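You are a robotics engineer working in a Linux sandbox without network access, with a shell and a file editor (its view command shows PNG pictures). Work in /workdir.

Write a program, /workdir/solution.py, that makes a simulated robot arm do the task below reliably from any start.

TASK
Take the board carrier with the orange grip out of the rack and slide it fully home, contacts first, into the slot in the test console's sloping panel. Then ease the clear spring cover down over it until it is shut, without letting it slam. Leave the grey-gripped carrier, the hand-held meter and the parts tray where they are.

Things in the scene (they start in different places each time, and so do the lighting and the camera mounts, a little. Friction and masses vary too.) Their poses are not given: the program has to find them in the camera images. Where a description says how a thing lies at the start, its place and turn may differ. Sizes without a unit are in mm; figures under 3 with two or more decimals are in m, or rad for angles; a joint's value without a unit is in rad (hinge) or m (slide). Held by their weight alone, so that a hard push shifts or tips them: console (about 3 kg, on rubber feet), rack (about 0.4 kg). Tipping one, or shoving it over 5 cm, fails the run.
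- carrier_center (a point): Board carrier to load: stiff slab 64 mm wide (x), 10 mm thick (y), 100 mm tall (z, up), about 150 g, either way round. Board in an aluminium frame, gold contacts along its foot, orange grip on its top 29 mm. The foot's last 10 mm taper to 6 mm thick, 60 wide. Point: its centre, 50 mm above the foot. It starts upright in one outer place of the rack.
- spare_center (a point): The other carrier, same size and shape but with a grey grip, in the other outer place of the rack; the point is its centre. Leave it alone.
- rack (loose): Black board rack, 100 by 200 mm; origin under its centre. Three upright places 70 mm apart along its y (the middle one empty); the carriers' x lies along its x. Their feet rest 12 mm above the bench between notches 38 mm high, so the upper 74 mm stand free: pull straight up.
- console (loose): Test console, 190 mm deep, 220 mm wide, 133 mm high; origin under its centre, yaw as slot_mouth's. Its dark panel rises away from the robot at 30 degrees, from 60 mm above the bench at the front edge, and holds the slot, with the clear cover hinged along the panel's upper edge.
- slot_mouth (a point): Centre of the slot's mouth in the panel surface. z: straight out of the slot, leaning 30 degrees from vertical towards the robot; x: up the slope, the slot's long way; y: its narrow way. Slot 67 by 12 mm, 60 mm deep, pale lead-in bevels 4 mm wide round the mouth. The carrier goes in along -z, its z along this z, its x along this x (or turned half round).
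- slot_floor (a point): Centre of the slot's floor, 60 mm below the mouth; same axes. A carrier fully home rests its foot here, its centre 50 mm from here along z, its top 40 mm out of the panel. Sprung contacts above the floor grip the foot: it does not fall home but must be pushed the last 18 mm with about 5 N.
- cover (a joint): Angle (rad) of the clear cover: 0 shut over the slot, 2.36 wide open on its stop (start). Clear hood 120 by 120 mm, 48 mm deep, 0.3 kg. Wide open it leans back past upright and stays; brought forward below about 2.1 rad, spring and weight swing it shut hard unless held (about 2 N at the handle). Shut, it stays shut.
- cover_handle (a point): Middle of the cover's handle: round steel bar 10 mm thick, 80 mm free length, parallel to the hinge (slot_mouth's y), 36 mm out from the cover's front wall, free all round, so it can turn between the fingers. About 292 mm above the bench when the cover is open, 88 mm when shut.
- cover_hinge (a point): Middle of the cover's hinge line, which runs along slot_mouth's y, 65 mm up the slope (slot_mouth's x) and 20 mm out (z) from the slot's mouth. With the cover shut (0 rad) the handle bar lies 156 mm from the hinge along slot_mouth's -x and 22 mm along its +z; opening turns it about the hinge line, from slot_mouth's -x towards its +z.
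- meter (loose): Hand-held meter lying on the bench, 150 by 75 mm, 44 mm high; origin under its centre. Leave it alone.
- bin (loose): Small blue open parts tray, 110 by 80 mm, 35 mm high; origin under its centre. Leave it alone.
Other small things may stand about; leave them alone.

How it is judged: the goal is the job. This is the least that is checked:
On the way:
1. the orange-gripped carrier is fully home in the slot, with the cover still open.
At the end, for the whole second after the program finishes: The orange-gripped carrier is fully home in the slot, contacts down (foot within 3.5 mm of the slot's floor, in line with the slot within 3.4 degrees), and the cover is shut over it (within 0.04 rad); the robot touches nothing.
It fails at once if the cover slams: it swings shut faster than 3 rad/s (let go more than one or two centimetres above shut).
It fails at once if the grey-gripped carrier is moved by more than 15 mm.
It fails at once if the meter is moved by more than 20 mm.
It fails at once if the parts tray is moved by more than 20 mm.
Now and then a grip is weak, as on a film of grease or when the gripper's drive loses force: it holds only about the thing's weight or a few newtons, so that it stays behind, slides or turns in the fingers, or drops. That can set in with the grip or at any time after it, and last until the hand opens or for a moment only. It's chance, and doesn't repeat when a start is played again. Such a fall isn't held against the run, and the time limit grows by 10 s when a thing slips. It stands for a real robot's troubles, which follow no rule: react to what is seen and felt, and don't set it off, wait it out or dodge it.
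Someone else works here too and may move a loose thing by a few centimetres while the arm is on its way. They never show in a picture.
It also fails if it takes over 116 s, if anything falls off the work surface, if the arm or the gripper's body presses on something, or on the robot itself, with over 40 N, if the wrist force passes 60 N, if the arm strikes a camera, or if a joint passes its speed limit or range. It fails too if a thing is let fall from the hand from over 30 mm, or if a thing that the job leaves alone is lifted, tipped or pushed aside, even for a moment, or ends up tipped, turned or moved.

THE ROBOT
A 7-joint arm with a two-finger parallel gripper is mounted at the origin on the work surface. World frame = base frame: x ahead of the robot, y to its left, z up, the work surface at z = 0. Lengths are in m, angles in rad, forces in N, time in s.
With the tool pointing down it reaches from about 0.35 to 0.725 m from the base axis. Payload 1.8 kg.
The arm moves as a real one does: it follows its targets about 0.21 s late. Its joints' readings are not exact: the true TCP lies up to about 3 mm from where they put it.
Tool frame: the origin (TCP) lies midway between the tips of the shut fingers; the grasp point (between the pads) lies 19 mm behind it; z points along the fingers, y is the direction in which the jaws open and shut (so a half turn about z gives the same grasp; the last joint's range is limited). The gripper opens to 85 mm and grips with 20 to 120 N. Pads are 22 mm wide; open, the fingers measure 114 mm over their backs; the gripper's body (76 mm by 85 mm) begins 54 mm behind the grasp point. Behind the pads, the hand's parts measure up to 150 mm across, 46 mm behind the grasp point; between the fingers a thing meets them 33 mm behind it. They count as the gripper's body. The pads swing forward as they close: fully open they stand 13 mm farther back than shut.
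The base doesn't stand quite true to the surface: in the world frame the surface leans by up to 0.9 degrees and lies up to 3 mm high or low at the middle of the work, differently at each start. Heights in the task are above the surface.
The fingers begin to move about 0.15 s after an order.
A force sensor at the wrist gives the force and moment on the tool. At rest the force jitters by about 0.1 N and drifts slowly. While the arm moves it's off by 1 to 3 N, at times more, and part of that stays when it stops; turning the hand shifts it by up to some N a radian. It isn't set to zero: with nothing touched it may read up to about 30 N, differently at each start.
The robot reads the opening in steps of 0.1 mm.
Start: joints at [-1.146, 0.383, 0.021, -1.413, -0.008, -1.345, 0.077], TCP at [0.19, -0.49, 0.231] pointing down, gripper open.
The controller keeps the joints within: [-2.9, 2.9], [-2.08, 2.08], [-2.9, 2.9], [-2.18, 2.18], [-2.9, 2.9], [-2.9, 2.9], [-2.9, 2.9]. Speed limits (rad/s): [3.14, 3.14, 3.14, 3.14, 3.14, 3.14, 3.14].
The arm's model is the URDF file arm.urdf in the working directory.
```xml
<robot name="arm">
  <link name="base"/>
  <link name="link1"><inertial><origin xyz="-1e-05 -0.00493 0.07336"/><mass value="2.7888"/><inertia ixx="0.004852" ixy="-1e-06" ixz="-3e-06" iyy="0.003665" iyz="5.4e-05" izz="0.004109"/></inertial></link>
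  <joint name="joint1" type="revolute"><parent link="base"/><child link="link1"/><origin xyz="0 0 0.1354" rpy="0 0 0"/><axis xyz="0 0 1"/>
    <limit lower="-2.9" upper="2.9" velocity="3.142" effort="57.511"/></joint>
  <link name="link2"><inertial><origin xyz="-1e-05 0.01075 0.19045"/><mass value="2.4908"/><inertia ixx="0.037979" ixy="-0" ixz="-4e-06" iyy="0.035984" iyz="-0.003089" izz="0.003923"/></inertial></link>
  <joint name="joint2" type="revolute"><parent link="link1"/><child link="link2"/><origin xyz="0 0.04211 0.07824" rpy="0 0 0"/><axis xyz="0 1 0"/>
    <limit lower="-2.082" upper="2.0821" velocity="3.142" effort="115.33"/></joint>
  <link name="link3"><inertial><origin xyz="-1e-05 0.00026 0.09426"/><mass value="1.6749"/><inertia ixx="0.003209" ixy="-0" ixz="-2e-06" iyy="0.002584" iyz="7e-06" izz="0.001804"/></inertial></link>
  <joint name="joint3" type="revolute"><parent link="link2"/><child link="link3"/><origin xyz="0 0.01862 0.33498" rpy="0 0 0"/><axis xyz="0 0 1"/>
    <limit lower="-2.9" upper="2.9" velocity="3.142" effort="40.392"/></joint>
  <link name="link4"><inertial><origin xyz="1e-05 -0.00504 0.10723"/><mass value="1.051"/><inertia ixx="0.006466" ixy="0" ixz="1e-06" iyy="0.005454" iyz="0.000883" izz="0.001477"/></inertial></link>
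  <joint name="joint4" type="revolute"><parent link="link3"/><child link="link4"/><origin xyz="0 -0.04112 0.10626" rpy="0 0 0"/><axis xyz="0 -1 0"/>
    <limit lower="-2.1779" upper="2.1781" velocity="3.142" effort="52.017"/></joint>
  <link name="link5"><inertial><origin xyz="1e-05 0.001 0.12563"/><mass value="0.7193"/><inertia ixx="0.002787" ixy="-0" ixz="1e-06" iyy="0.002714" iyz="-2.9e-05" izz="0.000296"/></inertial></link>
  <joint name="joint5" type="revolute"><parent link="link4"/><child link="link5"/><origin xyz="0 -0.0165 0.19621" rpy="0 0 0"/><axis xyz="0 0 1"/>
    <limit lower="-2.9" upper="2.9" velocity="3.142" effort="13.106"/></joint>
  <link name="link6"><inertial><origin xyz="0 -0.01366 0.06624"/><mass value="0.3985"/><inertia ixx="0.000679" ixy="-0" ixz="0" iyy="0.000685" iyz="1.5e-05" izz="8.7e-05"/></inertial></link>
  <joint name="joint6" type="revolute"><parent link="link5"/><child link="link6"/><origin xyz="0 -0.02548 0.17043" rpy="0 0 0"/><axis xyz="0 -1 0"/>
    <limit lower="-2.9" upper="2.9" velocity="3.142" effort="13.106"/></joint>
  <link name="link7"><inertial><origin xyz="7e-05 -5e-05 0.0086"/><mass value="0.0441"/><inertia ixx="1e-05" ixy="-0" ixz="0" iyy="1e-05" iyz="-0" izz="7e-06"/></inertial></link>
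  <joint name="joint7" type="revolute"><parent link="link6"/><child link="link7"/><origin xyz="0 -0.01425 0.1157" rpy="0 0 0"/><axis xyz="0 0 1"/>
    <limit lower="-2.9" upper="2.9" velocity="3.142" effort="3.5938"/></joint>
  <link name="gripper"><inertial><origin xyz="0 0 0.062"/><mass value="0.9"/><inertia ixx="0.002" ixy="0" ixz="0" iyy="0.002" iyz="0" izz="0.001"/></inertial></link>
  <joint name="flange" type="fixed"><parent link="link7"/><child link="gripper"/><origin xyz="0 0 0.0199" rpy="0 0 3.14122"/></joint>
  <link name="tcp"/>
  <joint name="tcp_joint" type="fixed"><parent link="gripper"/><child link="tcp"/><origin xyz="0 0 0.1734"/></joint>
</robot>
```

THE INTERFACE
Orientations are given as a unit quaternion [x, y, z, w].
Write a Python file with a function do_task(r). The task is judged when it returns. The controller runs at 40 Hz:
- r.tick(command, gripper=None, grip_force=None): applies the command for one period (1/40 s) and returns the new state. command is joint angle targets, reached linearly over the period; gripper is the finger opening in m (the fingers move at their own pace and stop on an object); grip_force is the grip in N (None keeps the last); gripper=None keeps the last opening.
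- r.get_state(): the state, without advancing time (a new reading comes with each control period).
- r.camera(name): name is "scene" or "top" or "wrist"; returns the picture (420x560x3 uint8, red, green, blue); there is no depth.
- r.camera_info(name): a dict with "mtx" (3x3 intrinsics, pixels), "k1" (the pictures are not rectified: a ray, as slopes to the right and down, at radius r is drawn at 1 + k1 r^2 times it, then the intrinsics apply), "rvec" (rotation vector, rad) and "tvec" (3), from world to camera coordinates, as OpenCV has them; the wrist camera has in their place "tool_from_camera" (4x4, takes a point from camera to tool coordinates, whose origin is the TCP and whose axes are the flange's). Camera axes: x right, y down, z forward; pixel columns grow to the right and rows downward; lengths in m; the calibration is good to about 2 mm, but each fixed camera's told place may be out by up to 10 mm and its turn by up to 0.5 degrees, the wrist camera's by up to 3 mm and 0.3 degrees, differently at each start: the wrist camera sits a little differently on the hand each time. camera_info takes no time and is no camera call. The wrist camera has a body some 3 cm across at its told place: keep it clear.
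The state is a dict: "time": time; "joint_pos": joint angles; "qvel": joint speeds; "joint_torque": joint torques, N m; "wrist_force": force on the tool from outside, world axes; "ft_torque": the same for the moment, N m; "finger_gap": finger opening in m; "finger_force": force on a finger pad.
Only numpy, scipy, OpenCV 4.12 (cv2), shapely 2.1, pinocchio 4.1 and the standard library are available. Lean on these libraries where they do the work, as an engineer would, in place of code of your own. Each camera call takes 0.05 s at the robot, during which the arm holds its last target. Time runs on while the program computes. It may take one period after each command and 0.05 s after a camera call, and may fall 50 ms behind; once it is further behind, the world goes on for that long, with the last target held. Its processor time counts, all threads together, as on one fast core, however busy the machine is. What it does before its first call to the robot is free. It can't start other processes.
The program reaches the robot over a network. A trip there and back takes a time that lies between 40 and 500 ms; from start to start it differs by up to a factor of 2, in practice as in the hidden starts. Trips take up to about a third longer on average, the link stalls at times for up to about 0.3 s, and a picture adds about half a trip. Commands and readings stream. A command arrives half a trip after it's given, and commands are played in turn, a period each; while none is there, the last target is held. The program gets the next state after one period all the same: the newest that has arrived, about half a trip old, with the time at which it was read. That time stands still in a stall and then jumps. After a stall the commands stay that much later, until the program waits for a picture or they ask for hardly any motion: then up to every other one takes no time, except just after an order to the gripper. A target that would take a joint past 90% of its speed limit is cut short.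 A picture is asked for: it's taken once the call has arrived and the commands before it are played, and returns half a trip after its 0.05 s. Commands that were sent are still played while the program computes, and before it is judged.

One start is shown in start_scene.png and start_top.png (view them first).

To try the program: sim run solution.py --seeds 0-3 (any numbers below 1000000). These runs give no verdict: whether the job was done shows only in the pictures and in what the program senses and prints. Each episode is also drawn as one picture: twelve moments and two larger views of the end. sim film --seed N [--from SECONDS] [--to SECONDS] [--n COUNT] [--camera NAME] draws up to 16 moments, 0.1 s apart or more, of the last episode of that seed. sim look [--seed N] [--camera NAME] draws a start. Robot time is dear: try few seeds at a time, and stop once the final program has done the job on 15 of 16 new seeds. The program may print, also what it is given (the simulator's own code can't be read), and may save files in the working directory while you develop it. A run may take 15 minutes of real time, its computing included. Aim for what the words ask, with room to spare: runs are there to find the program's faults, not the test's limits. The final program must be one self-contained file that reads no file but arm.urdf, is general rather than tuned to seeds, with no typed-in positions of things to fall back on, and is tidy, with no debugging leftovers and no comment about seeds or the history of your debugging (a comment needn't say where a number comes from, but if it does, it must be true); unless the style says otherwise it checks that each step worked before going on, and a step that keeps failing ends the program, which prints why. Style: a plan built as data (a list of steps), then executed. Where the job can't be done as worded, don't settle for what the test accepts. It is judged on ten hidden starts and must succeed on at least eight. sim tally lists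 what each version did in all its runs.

View /workdir/start_scene.png

View /workdir/start_top.png

```bash
cd /workdir; ls -la; sim --help; sim run --help; sim look --help; sim film --help; nproc; python3 -V; python3 -c "import matplotlib"
```

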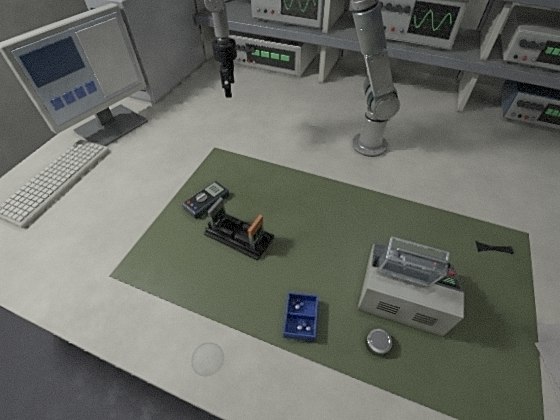

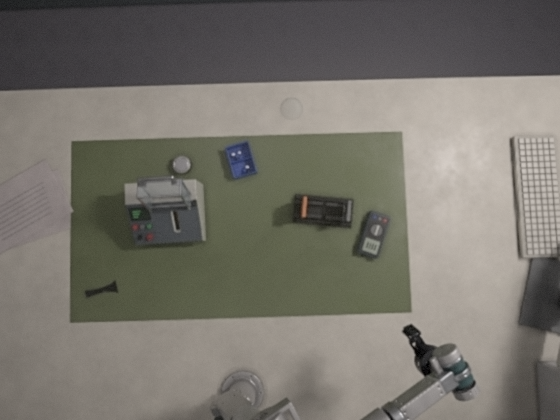

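```text
total 632
drwxr-xr-x  3 agent agent   4096 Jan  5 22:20 .
drwxr-xr-x 23 root  root    4096 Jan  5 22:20 ..
-rw-r--r--  1 agent agent   3451 Jan  1  1970 arm.urdf
drwxr-xr-x  2 agent agent   4096 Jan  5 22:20 pics
-rw-r--r--  1 agent agent 358685 Jan  1  1970 start_scene.png
-rw-r--r--  1 agent agent 267566 Jan  1  1970 start_top.png
usage: sim [-h] {run,look,film,tally} ...

positional arguments:
  {run,look,film,tally}

options:
  -h, --help            show this help message and exit
usage: sim run [-h] [--seeds SEEDS] [--film] program

positional arguments:
  program

options:
  -h, --help     show this help message and exit
  --seeds SEEDS
  --film
usage: sim look [-h] [--seed SEED] [--camera CAMERA]

options:
  -h, --help       show this help message and exit
  --seed SEED
  --camera CAMERA
usage: sim film [-h] [--seed SEED] [--from START] [--to STOP] [--n N]
                [--camera CAMERA]

options:
  -h, --help       show this help message and exit
  --seed SEED
  --from START
  --to STOP
  --n N
  --camera CAMERA
4
Python 3.13.15
Traceback (most recent call last):
  File "<string>", line 1, in <module>
    import matplotlib
ModuleNotFoundError: No module named 'matplotlib'
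```

```bash
cd /workdir; for s in 0 1 2 3 4 5 6 7; do sim look --seed $s --camera top; done; sim look --seed 0 --camera wrist; sim look --seed 1; ls pics; sim tally
```

```text
picture: /workdir/pics/look_1.png
picture: /workdir/pics/look_2.png
picture: /workdir/pics/look_3.png
picture: /workdir/pics/look_4.png
picture: /workdir/pics/look_5.png
picture: /workdir/pics/look_6.png
picture: /workdir/pics/look_7.png
picture: /workdir/pics/look_8.png
picture: /workdir/pics/look_9.png
picture: /workdir/pics/look_10.png
look_1.png
look_10.png
look_2.png
look_3.png
look_4.png
look_5.png
look_6.png
look_7.png
look_8.png
look_9.png
no runs yet
```

```bash
cd /workdir; mkdir -p dev; cat > dev/mont.py <<'E'
import cv2,sys,numpy as np
def mont(ims,cols=3):
    h,w=ims[0].shape[:2]
    ims=[cv2.resize(i,(w,h)) for i in ims]
    while len(ims)%cols: ims.append(np.zeros_like(ims[0]))
    return np.vstack([np.hstack(ims[i:i+cols]) for i in range(0,len(ims),cols)])
if __name__=="__main__":
    ims=[cv2.imread(f) for f in sys.argv[3:]]
    cv2.imwrite(sys.argv[1],mont(ims,int(sys.argv[2])))
E
python3 dev/mont.py dev/m.png 3 pics/look_{1..9}.png; python3 -c "
import cv2
print(cv2.imread('pics/look_1.png').shape,cv2.imread('pics/look_10.png').shape)"
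```

View /workdir/dev/m.png

```text
(420, 560, 3) (420, 560, 3)
```

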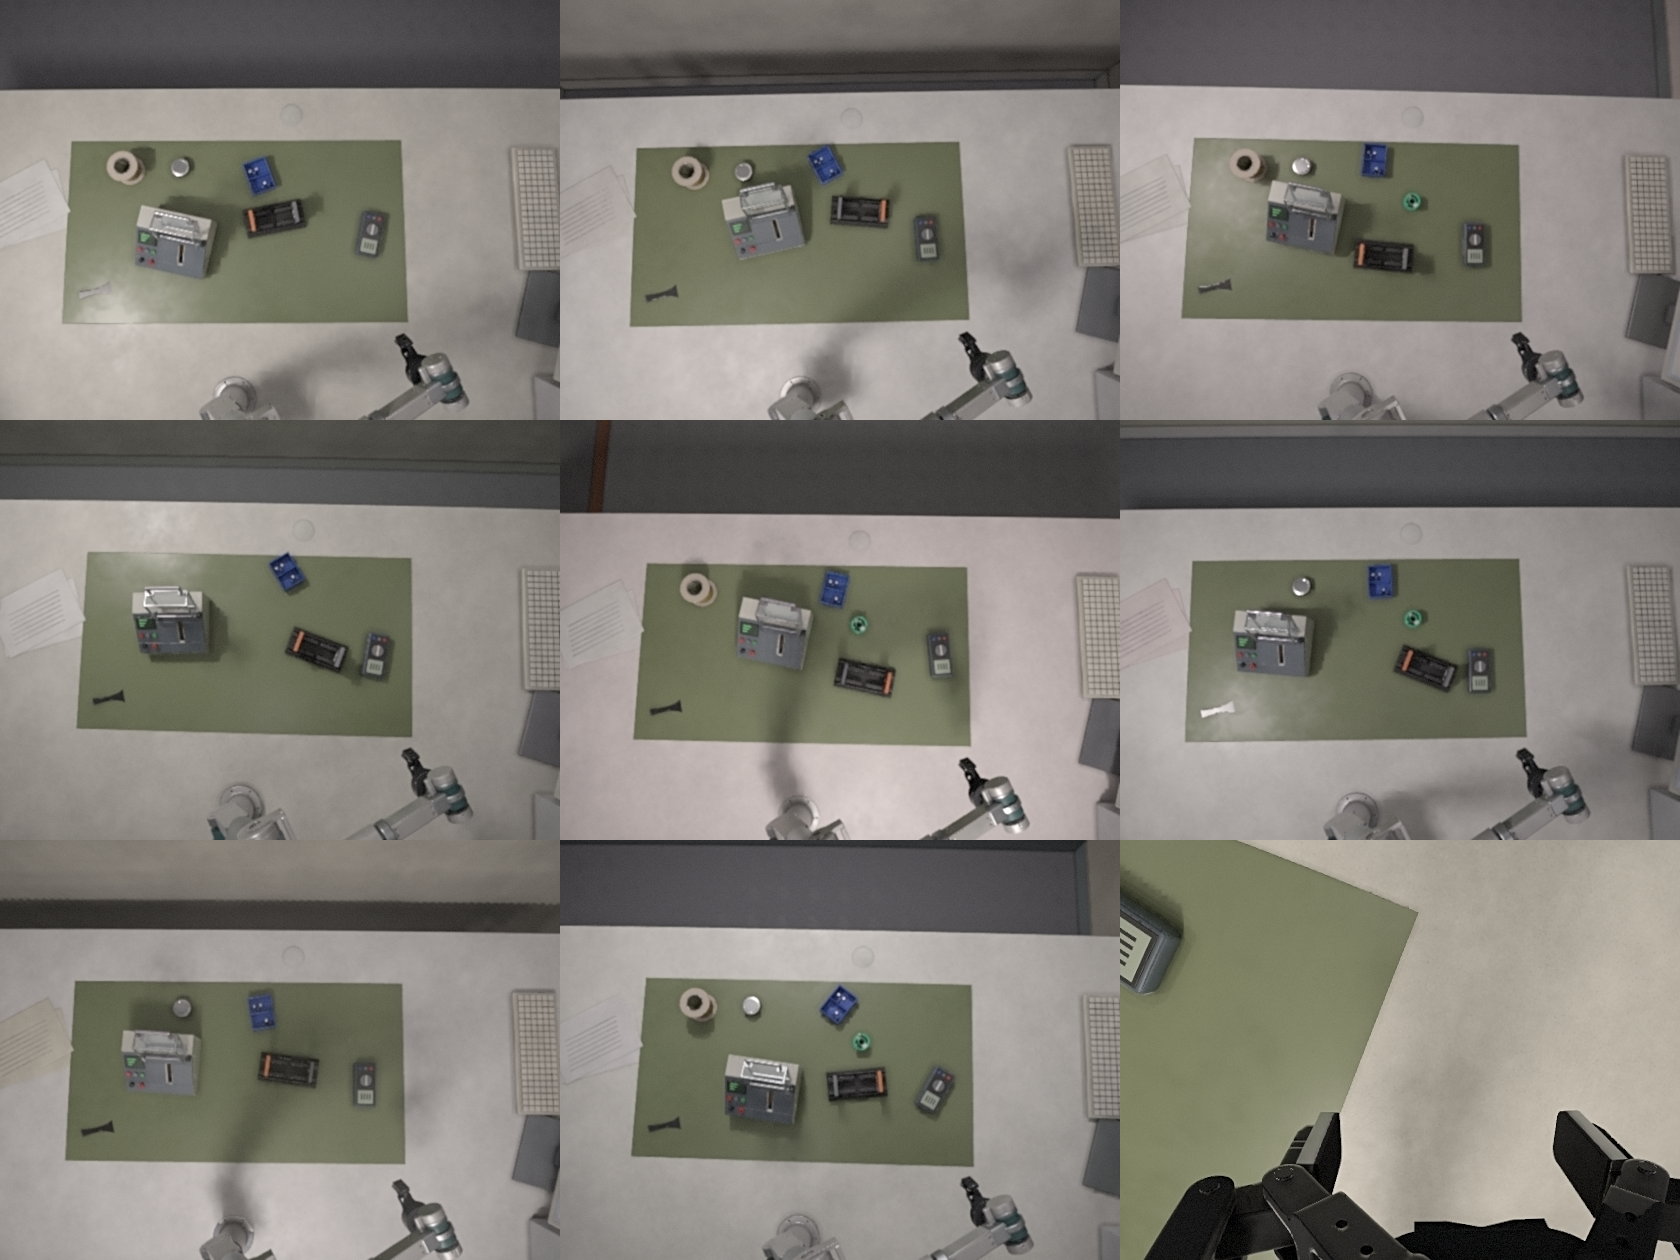

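```bash
cd /workdir; cat > dev/p0.py <<'E'
import numpy as np, cv2, pickle,time
def do_task(r):
    np.set_printoptions(precision=4,suppress=True)
    s=r.get_state(); print(s)
    d={}
    for n in ("scene","top","wrist"):
        print(n,r.camera_info(n)); d[n]=(r.camera(n),r.camera_info(n)); print(r.get_state()['time'])
    pickle.dump(d,open('dev/p0.pkl','wb'))
    q=np.array(s['joint_pos'])
    for i in range(50):
        if 5<=i<15: q[6]+=0.01
        s=r.tick(q,gripper=0.0 if i>=5 else None); print(i,s['time'],np.round(q[6],4),np.round(s['joint_pos'][6],4),s['finger_gap'],s['finger_force'],np.round(s['wrist_force'],2))
E
sim run dev/p0.py --seeds 0
```

```text
seed 0: ran (3.42 s)
  peaks (forces smoothed over 0.04 s; joint_speed as a share of its limit): {'wrist_N': 0.13, 'joint_speed': 0.11}
  printed:
    {'time': 0.0, 'joint_pos': array([-1.1433,  0.3833,  0.0258, -1.4172,  0.0039, -1.3476,  0.0718]), 'qvel': array([ 0.0047, -0.0013, -0.0019, -0.0001, -0.0026,  0.0039,  0.0004]), 'joint_torque': array([ -0.3864, -22.1096,  -0.8732,   7.3515,  -0.3856,   0.0111,
             0.0061]), 'wrist_force': array([ 2.3202,  4.1548, -6.9399]), 'ft_torque': array([ 0.1304, -0.0108,  0.0356]), 'finger_force': 0.0, 'finger_gap': 0.085432}
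    scene {'mtx': array([[324.5541,   0.    , 284.2706],
           [  0.    , 324.5541, 212.1823],
           [  0.    ,   0.    ,   1.    ]]), 'k1': -0.03190035451296282, 'rvec': array([ 1.4613,  2.2345, -0.7441]), 'tvec': array([ 0.3528, -0.2784,  1.3004])}
    0.2
    top {'mtx': array([[387.5988,   0.    , 278.286 ],
           [  0.    , 387.5988, 207.1502],
           [  0.    ,   0.    ,   1.    ]]), 'k1': -0.01840991234642155, 'rvec': array([ 2.1549, -2.1777,  0.1036]), 'tvec': array([-0.1389,  0.6302,  1.2657])}
    0.4667
    wrist {'mtx': array([[365.4628,   0.    , 284.4949],
           [  0.    , 365.4628, 206.9037],
           [  0.    ,   0.    ,   1.    ]]), 'k1': -0.08982226251973799, 'tool_from_camera': array([[ 0.0018, -0.96  , -0.2799,  0.0714],
           [ 1.    ,  0.0017,  0.0006, -0.0169],
           [-0.    , -0.2799,  0.96  , -0.1429],
           [ 0.    ,  0.    ,  0.    ,  1.    ]])}
    0.725
    0 0.75 0.0718 0.0717 0.085432 0.0 [ 2.28  3.96 -6.68]
    1 0.775 0.0718 0.0717 0.085432 0.0 [ 1.95  3.93 -7.03]
    2 0.8 0.0718 0.0717 0.085432 0.0 [ 2.01  4.21 -6.79]
    3 0.825 0.0718 0.0717 0.085432 0.0 [ 2.17  4.05 -7.08]
    4 0.85 0.0718 0.0717 0.085432 0.0 [ 2.33  3.9  -6.92]
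    5 0.875 0.0818 0.0717 0.085432 0.0 [ 2.32  4.2  -6.97]
    6 0.9 0.0918 0.0717 0.085432 0.0 [ 2.19  3.99 -6.86]
    7 0.925 0.1018 0.0717 0.085432 0.0 [ 2.24  4.05 -7.16]
    8 0.95 0.1118 0.0717 0.085432 0.0 [ 2.19  3.63 -6.93]
    9 0.975 0.1218 0.0717 0.085432 0.0 [ 2.33  4.11 -7.17]
    10 1.0 0.1318 0.0717 0.085432 0.0 [ 2.46  4.1  -7.25]
    11 1.025 0.1418 0.0717 0.085432 0.0 [ 3.03  4.34 -7.26]
    12 1.05 0.1518 0.0717 0.085432 0.0 [ 2.23  3.96 -7.05]
    13 1.075 0.1618 0.0717 0.085432 0.0 [ 2.16  4.21 -6.92]
    14 1.1 0.1718 0.072 0.085432 0.0 [ 2.4   4.14 -7.12]
    15 1.125 0.1718 0.0748 0.085432 0.0 [ 2.35  4.28 -7.12]
    16 1.15 0.1718 0.0787 0.084842 0.0 [ 2.75  4.26 -6.95]
    17 1.175 0.1718 0.0837 0.08201 0.0 [ 2.56  3.69 -7.04]
    18 1.2 0.1718 0.0897 0.078706 0.0 [ 2.94  4.74 -7.35]
    19 1.225 0.1718 0.0965 0.075402 0.0 [ 2.9   3.99 -6.97]
    20 1.25 0.1718 0.104 0.072098 0.0 [ 2.43  4.03 -7.07]
    21 1.275 0.1718 0.1121 0.068558 0.0 [ 2.57  3.9  -6.67]
    22 1.3 0.1718 0.1204 0.065136 0.0 [ 2.19  3.9  -6.87]
    23 1.325 0.1718 0.1287 0.061478 0.0 [ 2.32  4.18 -7.1 ]
    24 1.35 0.1718 0.1364 0.057819999999999996 0.0 [ 2.64  4.13 -7.35]
    25 1.375 0.1718 0.1432 0.054161999999999995 0.0 [ 2.83  4.48 -7.39]
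    26 1.4 0.1718 0.1488 0.050386 0.0 [ 2.93  4.8  -7.5 ]
    27 1.425 0.1718 0.1535 0.046492 0.0 [ 2.97  4.44 -7.68]
    28 1.45 0.1718 0.1573 0.042716 0.0 [ 2.99  3.98 -7.04]
    29 1.475 0.1718 0.1603 0.038703999999999995 0.0 [ 3.04  4.22 -7.17]
    30 1.5 0.1718 0.1628 0.03481 0.0 [ 3.08  4.45 -7.19]
    31 1.525 0.1718 0.1647 0.030916 0.0 [ 2.81  4.26 -6.89]
    32 1.55 0.1718 0.1663 0.026903999999999997 0.0 [ 3.09  4.14 -7.07]
    33 1.575 0.1718 0.1675 0.022892 0.0 [ 3.04  4.3  -6.98]
    34 1.6 0.1718 0.1684 0.01888 0.0 [ 3.    4.57 -7.29]
    35 1.625 0.1718 0.1692 0.014868 0.0 [ 3.15  4.22 -6.74]
    36 1.65 0.1718 0.1698 0.010974 0.0 [ 3.36  4.6  -7.  ]
    37 1.675 0.1718 0.1703 0.0071979999999999995 0.0 [ 3.07  4.2  -7.1 ]
    38 1.7 0.1718 0.1706 0.0034219999999999997 0.0 [ 3.21  4.1  -7.24]
    39 1.725 0.1718 0.1709 0.000708 0.0 [ 3.07  4.42 -7.35]
    40 1.75 0.1718 0.1711 0.000118 0.0 [ 3.54  4.33 -7.49]
    41 1.775 0.1718 0.1713 0.0 0.0 [ 3.16  4.61 -7.01]
    42 1.8 0.1718 0.1714 0.0 0.0 [ 3.29  4.27 -7.24]
    43 1.825 0.1718 0.1715 0.0 0.0 [ 3.4   4.2  -7.06]
    44 1.85 0.1718 0.1716 0.0 0.0 [ 3.69  4.45 -7.38]
    45 1.875 0.1718 0.1716 0.0 0.0 [ 3.12  4.3  -7.23]
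    46 1.9 0.1718 0.1717 0.0 0.0 [ 3.52  4.39 -7.25]
    47 1.925 0.1718 0.1717 0.0 0.0 [ 3.76  4.29 -7.4 ]
    48 1.95 0.1718 0.1717 0.0 0.0 [ 3.63  4.31 -7.19]
    49 1.975 0.1718 0.1717 0.0 0.0 [ 3.4   4.   -7.26]
seed 0 drawn, picture: /workdir/pics/film_1_0.png
1 run
```

```bash
cd /workdir; for s in $(seq 8 31); do sim look --seed $s --camera top >/dev/null; done; cat > dev/a.py <<'E'
import cv2,numpy as np,pickle,sys
sys.path.insert(0,'dev')
from mont import mont
d=pickle.load(open('dev/p0.pkl','rb'))
im,ci=d['top']
R=cv2.Rodrigues(ci['rvec'])[0];C=-R.T@ci['tvec'];print(C)
def bp(u,v,z):
    p=cv2.undistortPoints(np.array([[[u,v]]],float),ci['mtx'],np.array([ci['k1'],0,0,0]))[0,0]
    r=R.T@np.r_[p,1];return C+r*(z-C[2])/r[2]
for p in [(181,253),(216,231),(190,230),(180,211),(218,223),(162,232),(169,233),(210,260)]: print(bp(*p,.097))
print(bp(250,221,.11),bp(297,212,.11),bp(241,254,.11),bp(330,262,.11))
ci=d['scene'][1];print(-cv2.Rodrigues(ci['rvec'])[0].T@ci['tvec'])
ims=[cv2.resize(cv2.imread(f'pics/look_{i}.png')[130:310,90:410],None,fx=1.5,fy=1.5,interpolation=cv2.INTER_CUBIC) for i in range(11,35)]
cv2.imwrite('dev/m.png',mont(ims,4))
E
python3 dev/a.py
```

View /workdir/dev/m.png

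```text
[ 0.49700965 -0.15271044  1.32213805]
[0.48022862 0.16193893 0.097     ]
[0.54835128 0.0518623  0.097     ]
[0.55234101 0.13438383 0.097     ]
[0.6131059  0.16709433 0.097     ]
[0.57361652 0.04565993 0.097     ]
[0.54688856 0.22334862 0.097     ]
[0.54350775 0.20100526 0.097     ]
[0.45754405 0.07023639 0.097     ]
[ 0.57803271 -0.05686697  0.11      ] [ 0.60476066 -0.20453842  0.11      ] [ 0.47557168 -0.02856324  0.11      ] [ 0.44814556 -0.3044374   0.11      ]
[1.07578421 0.06199959 0.85548538]
```

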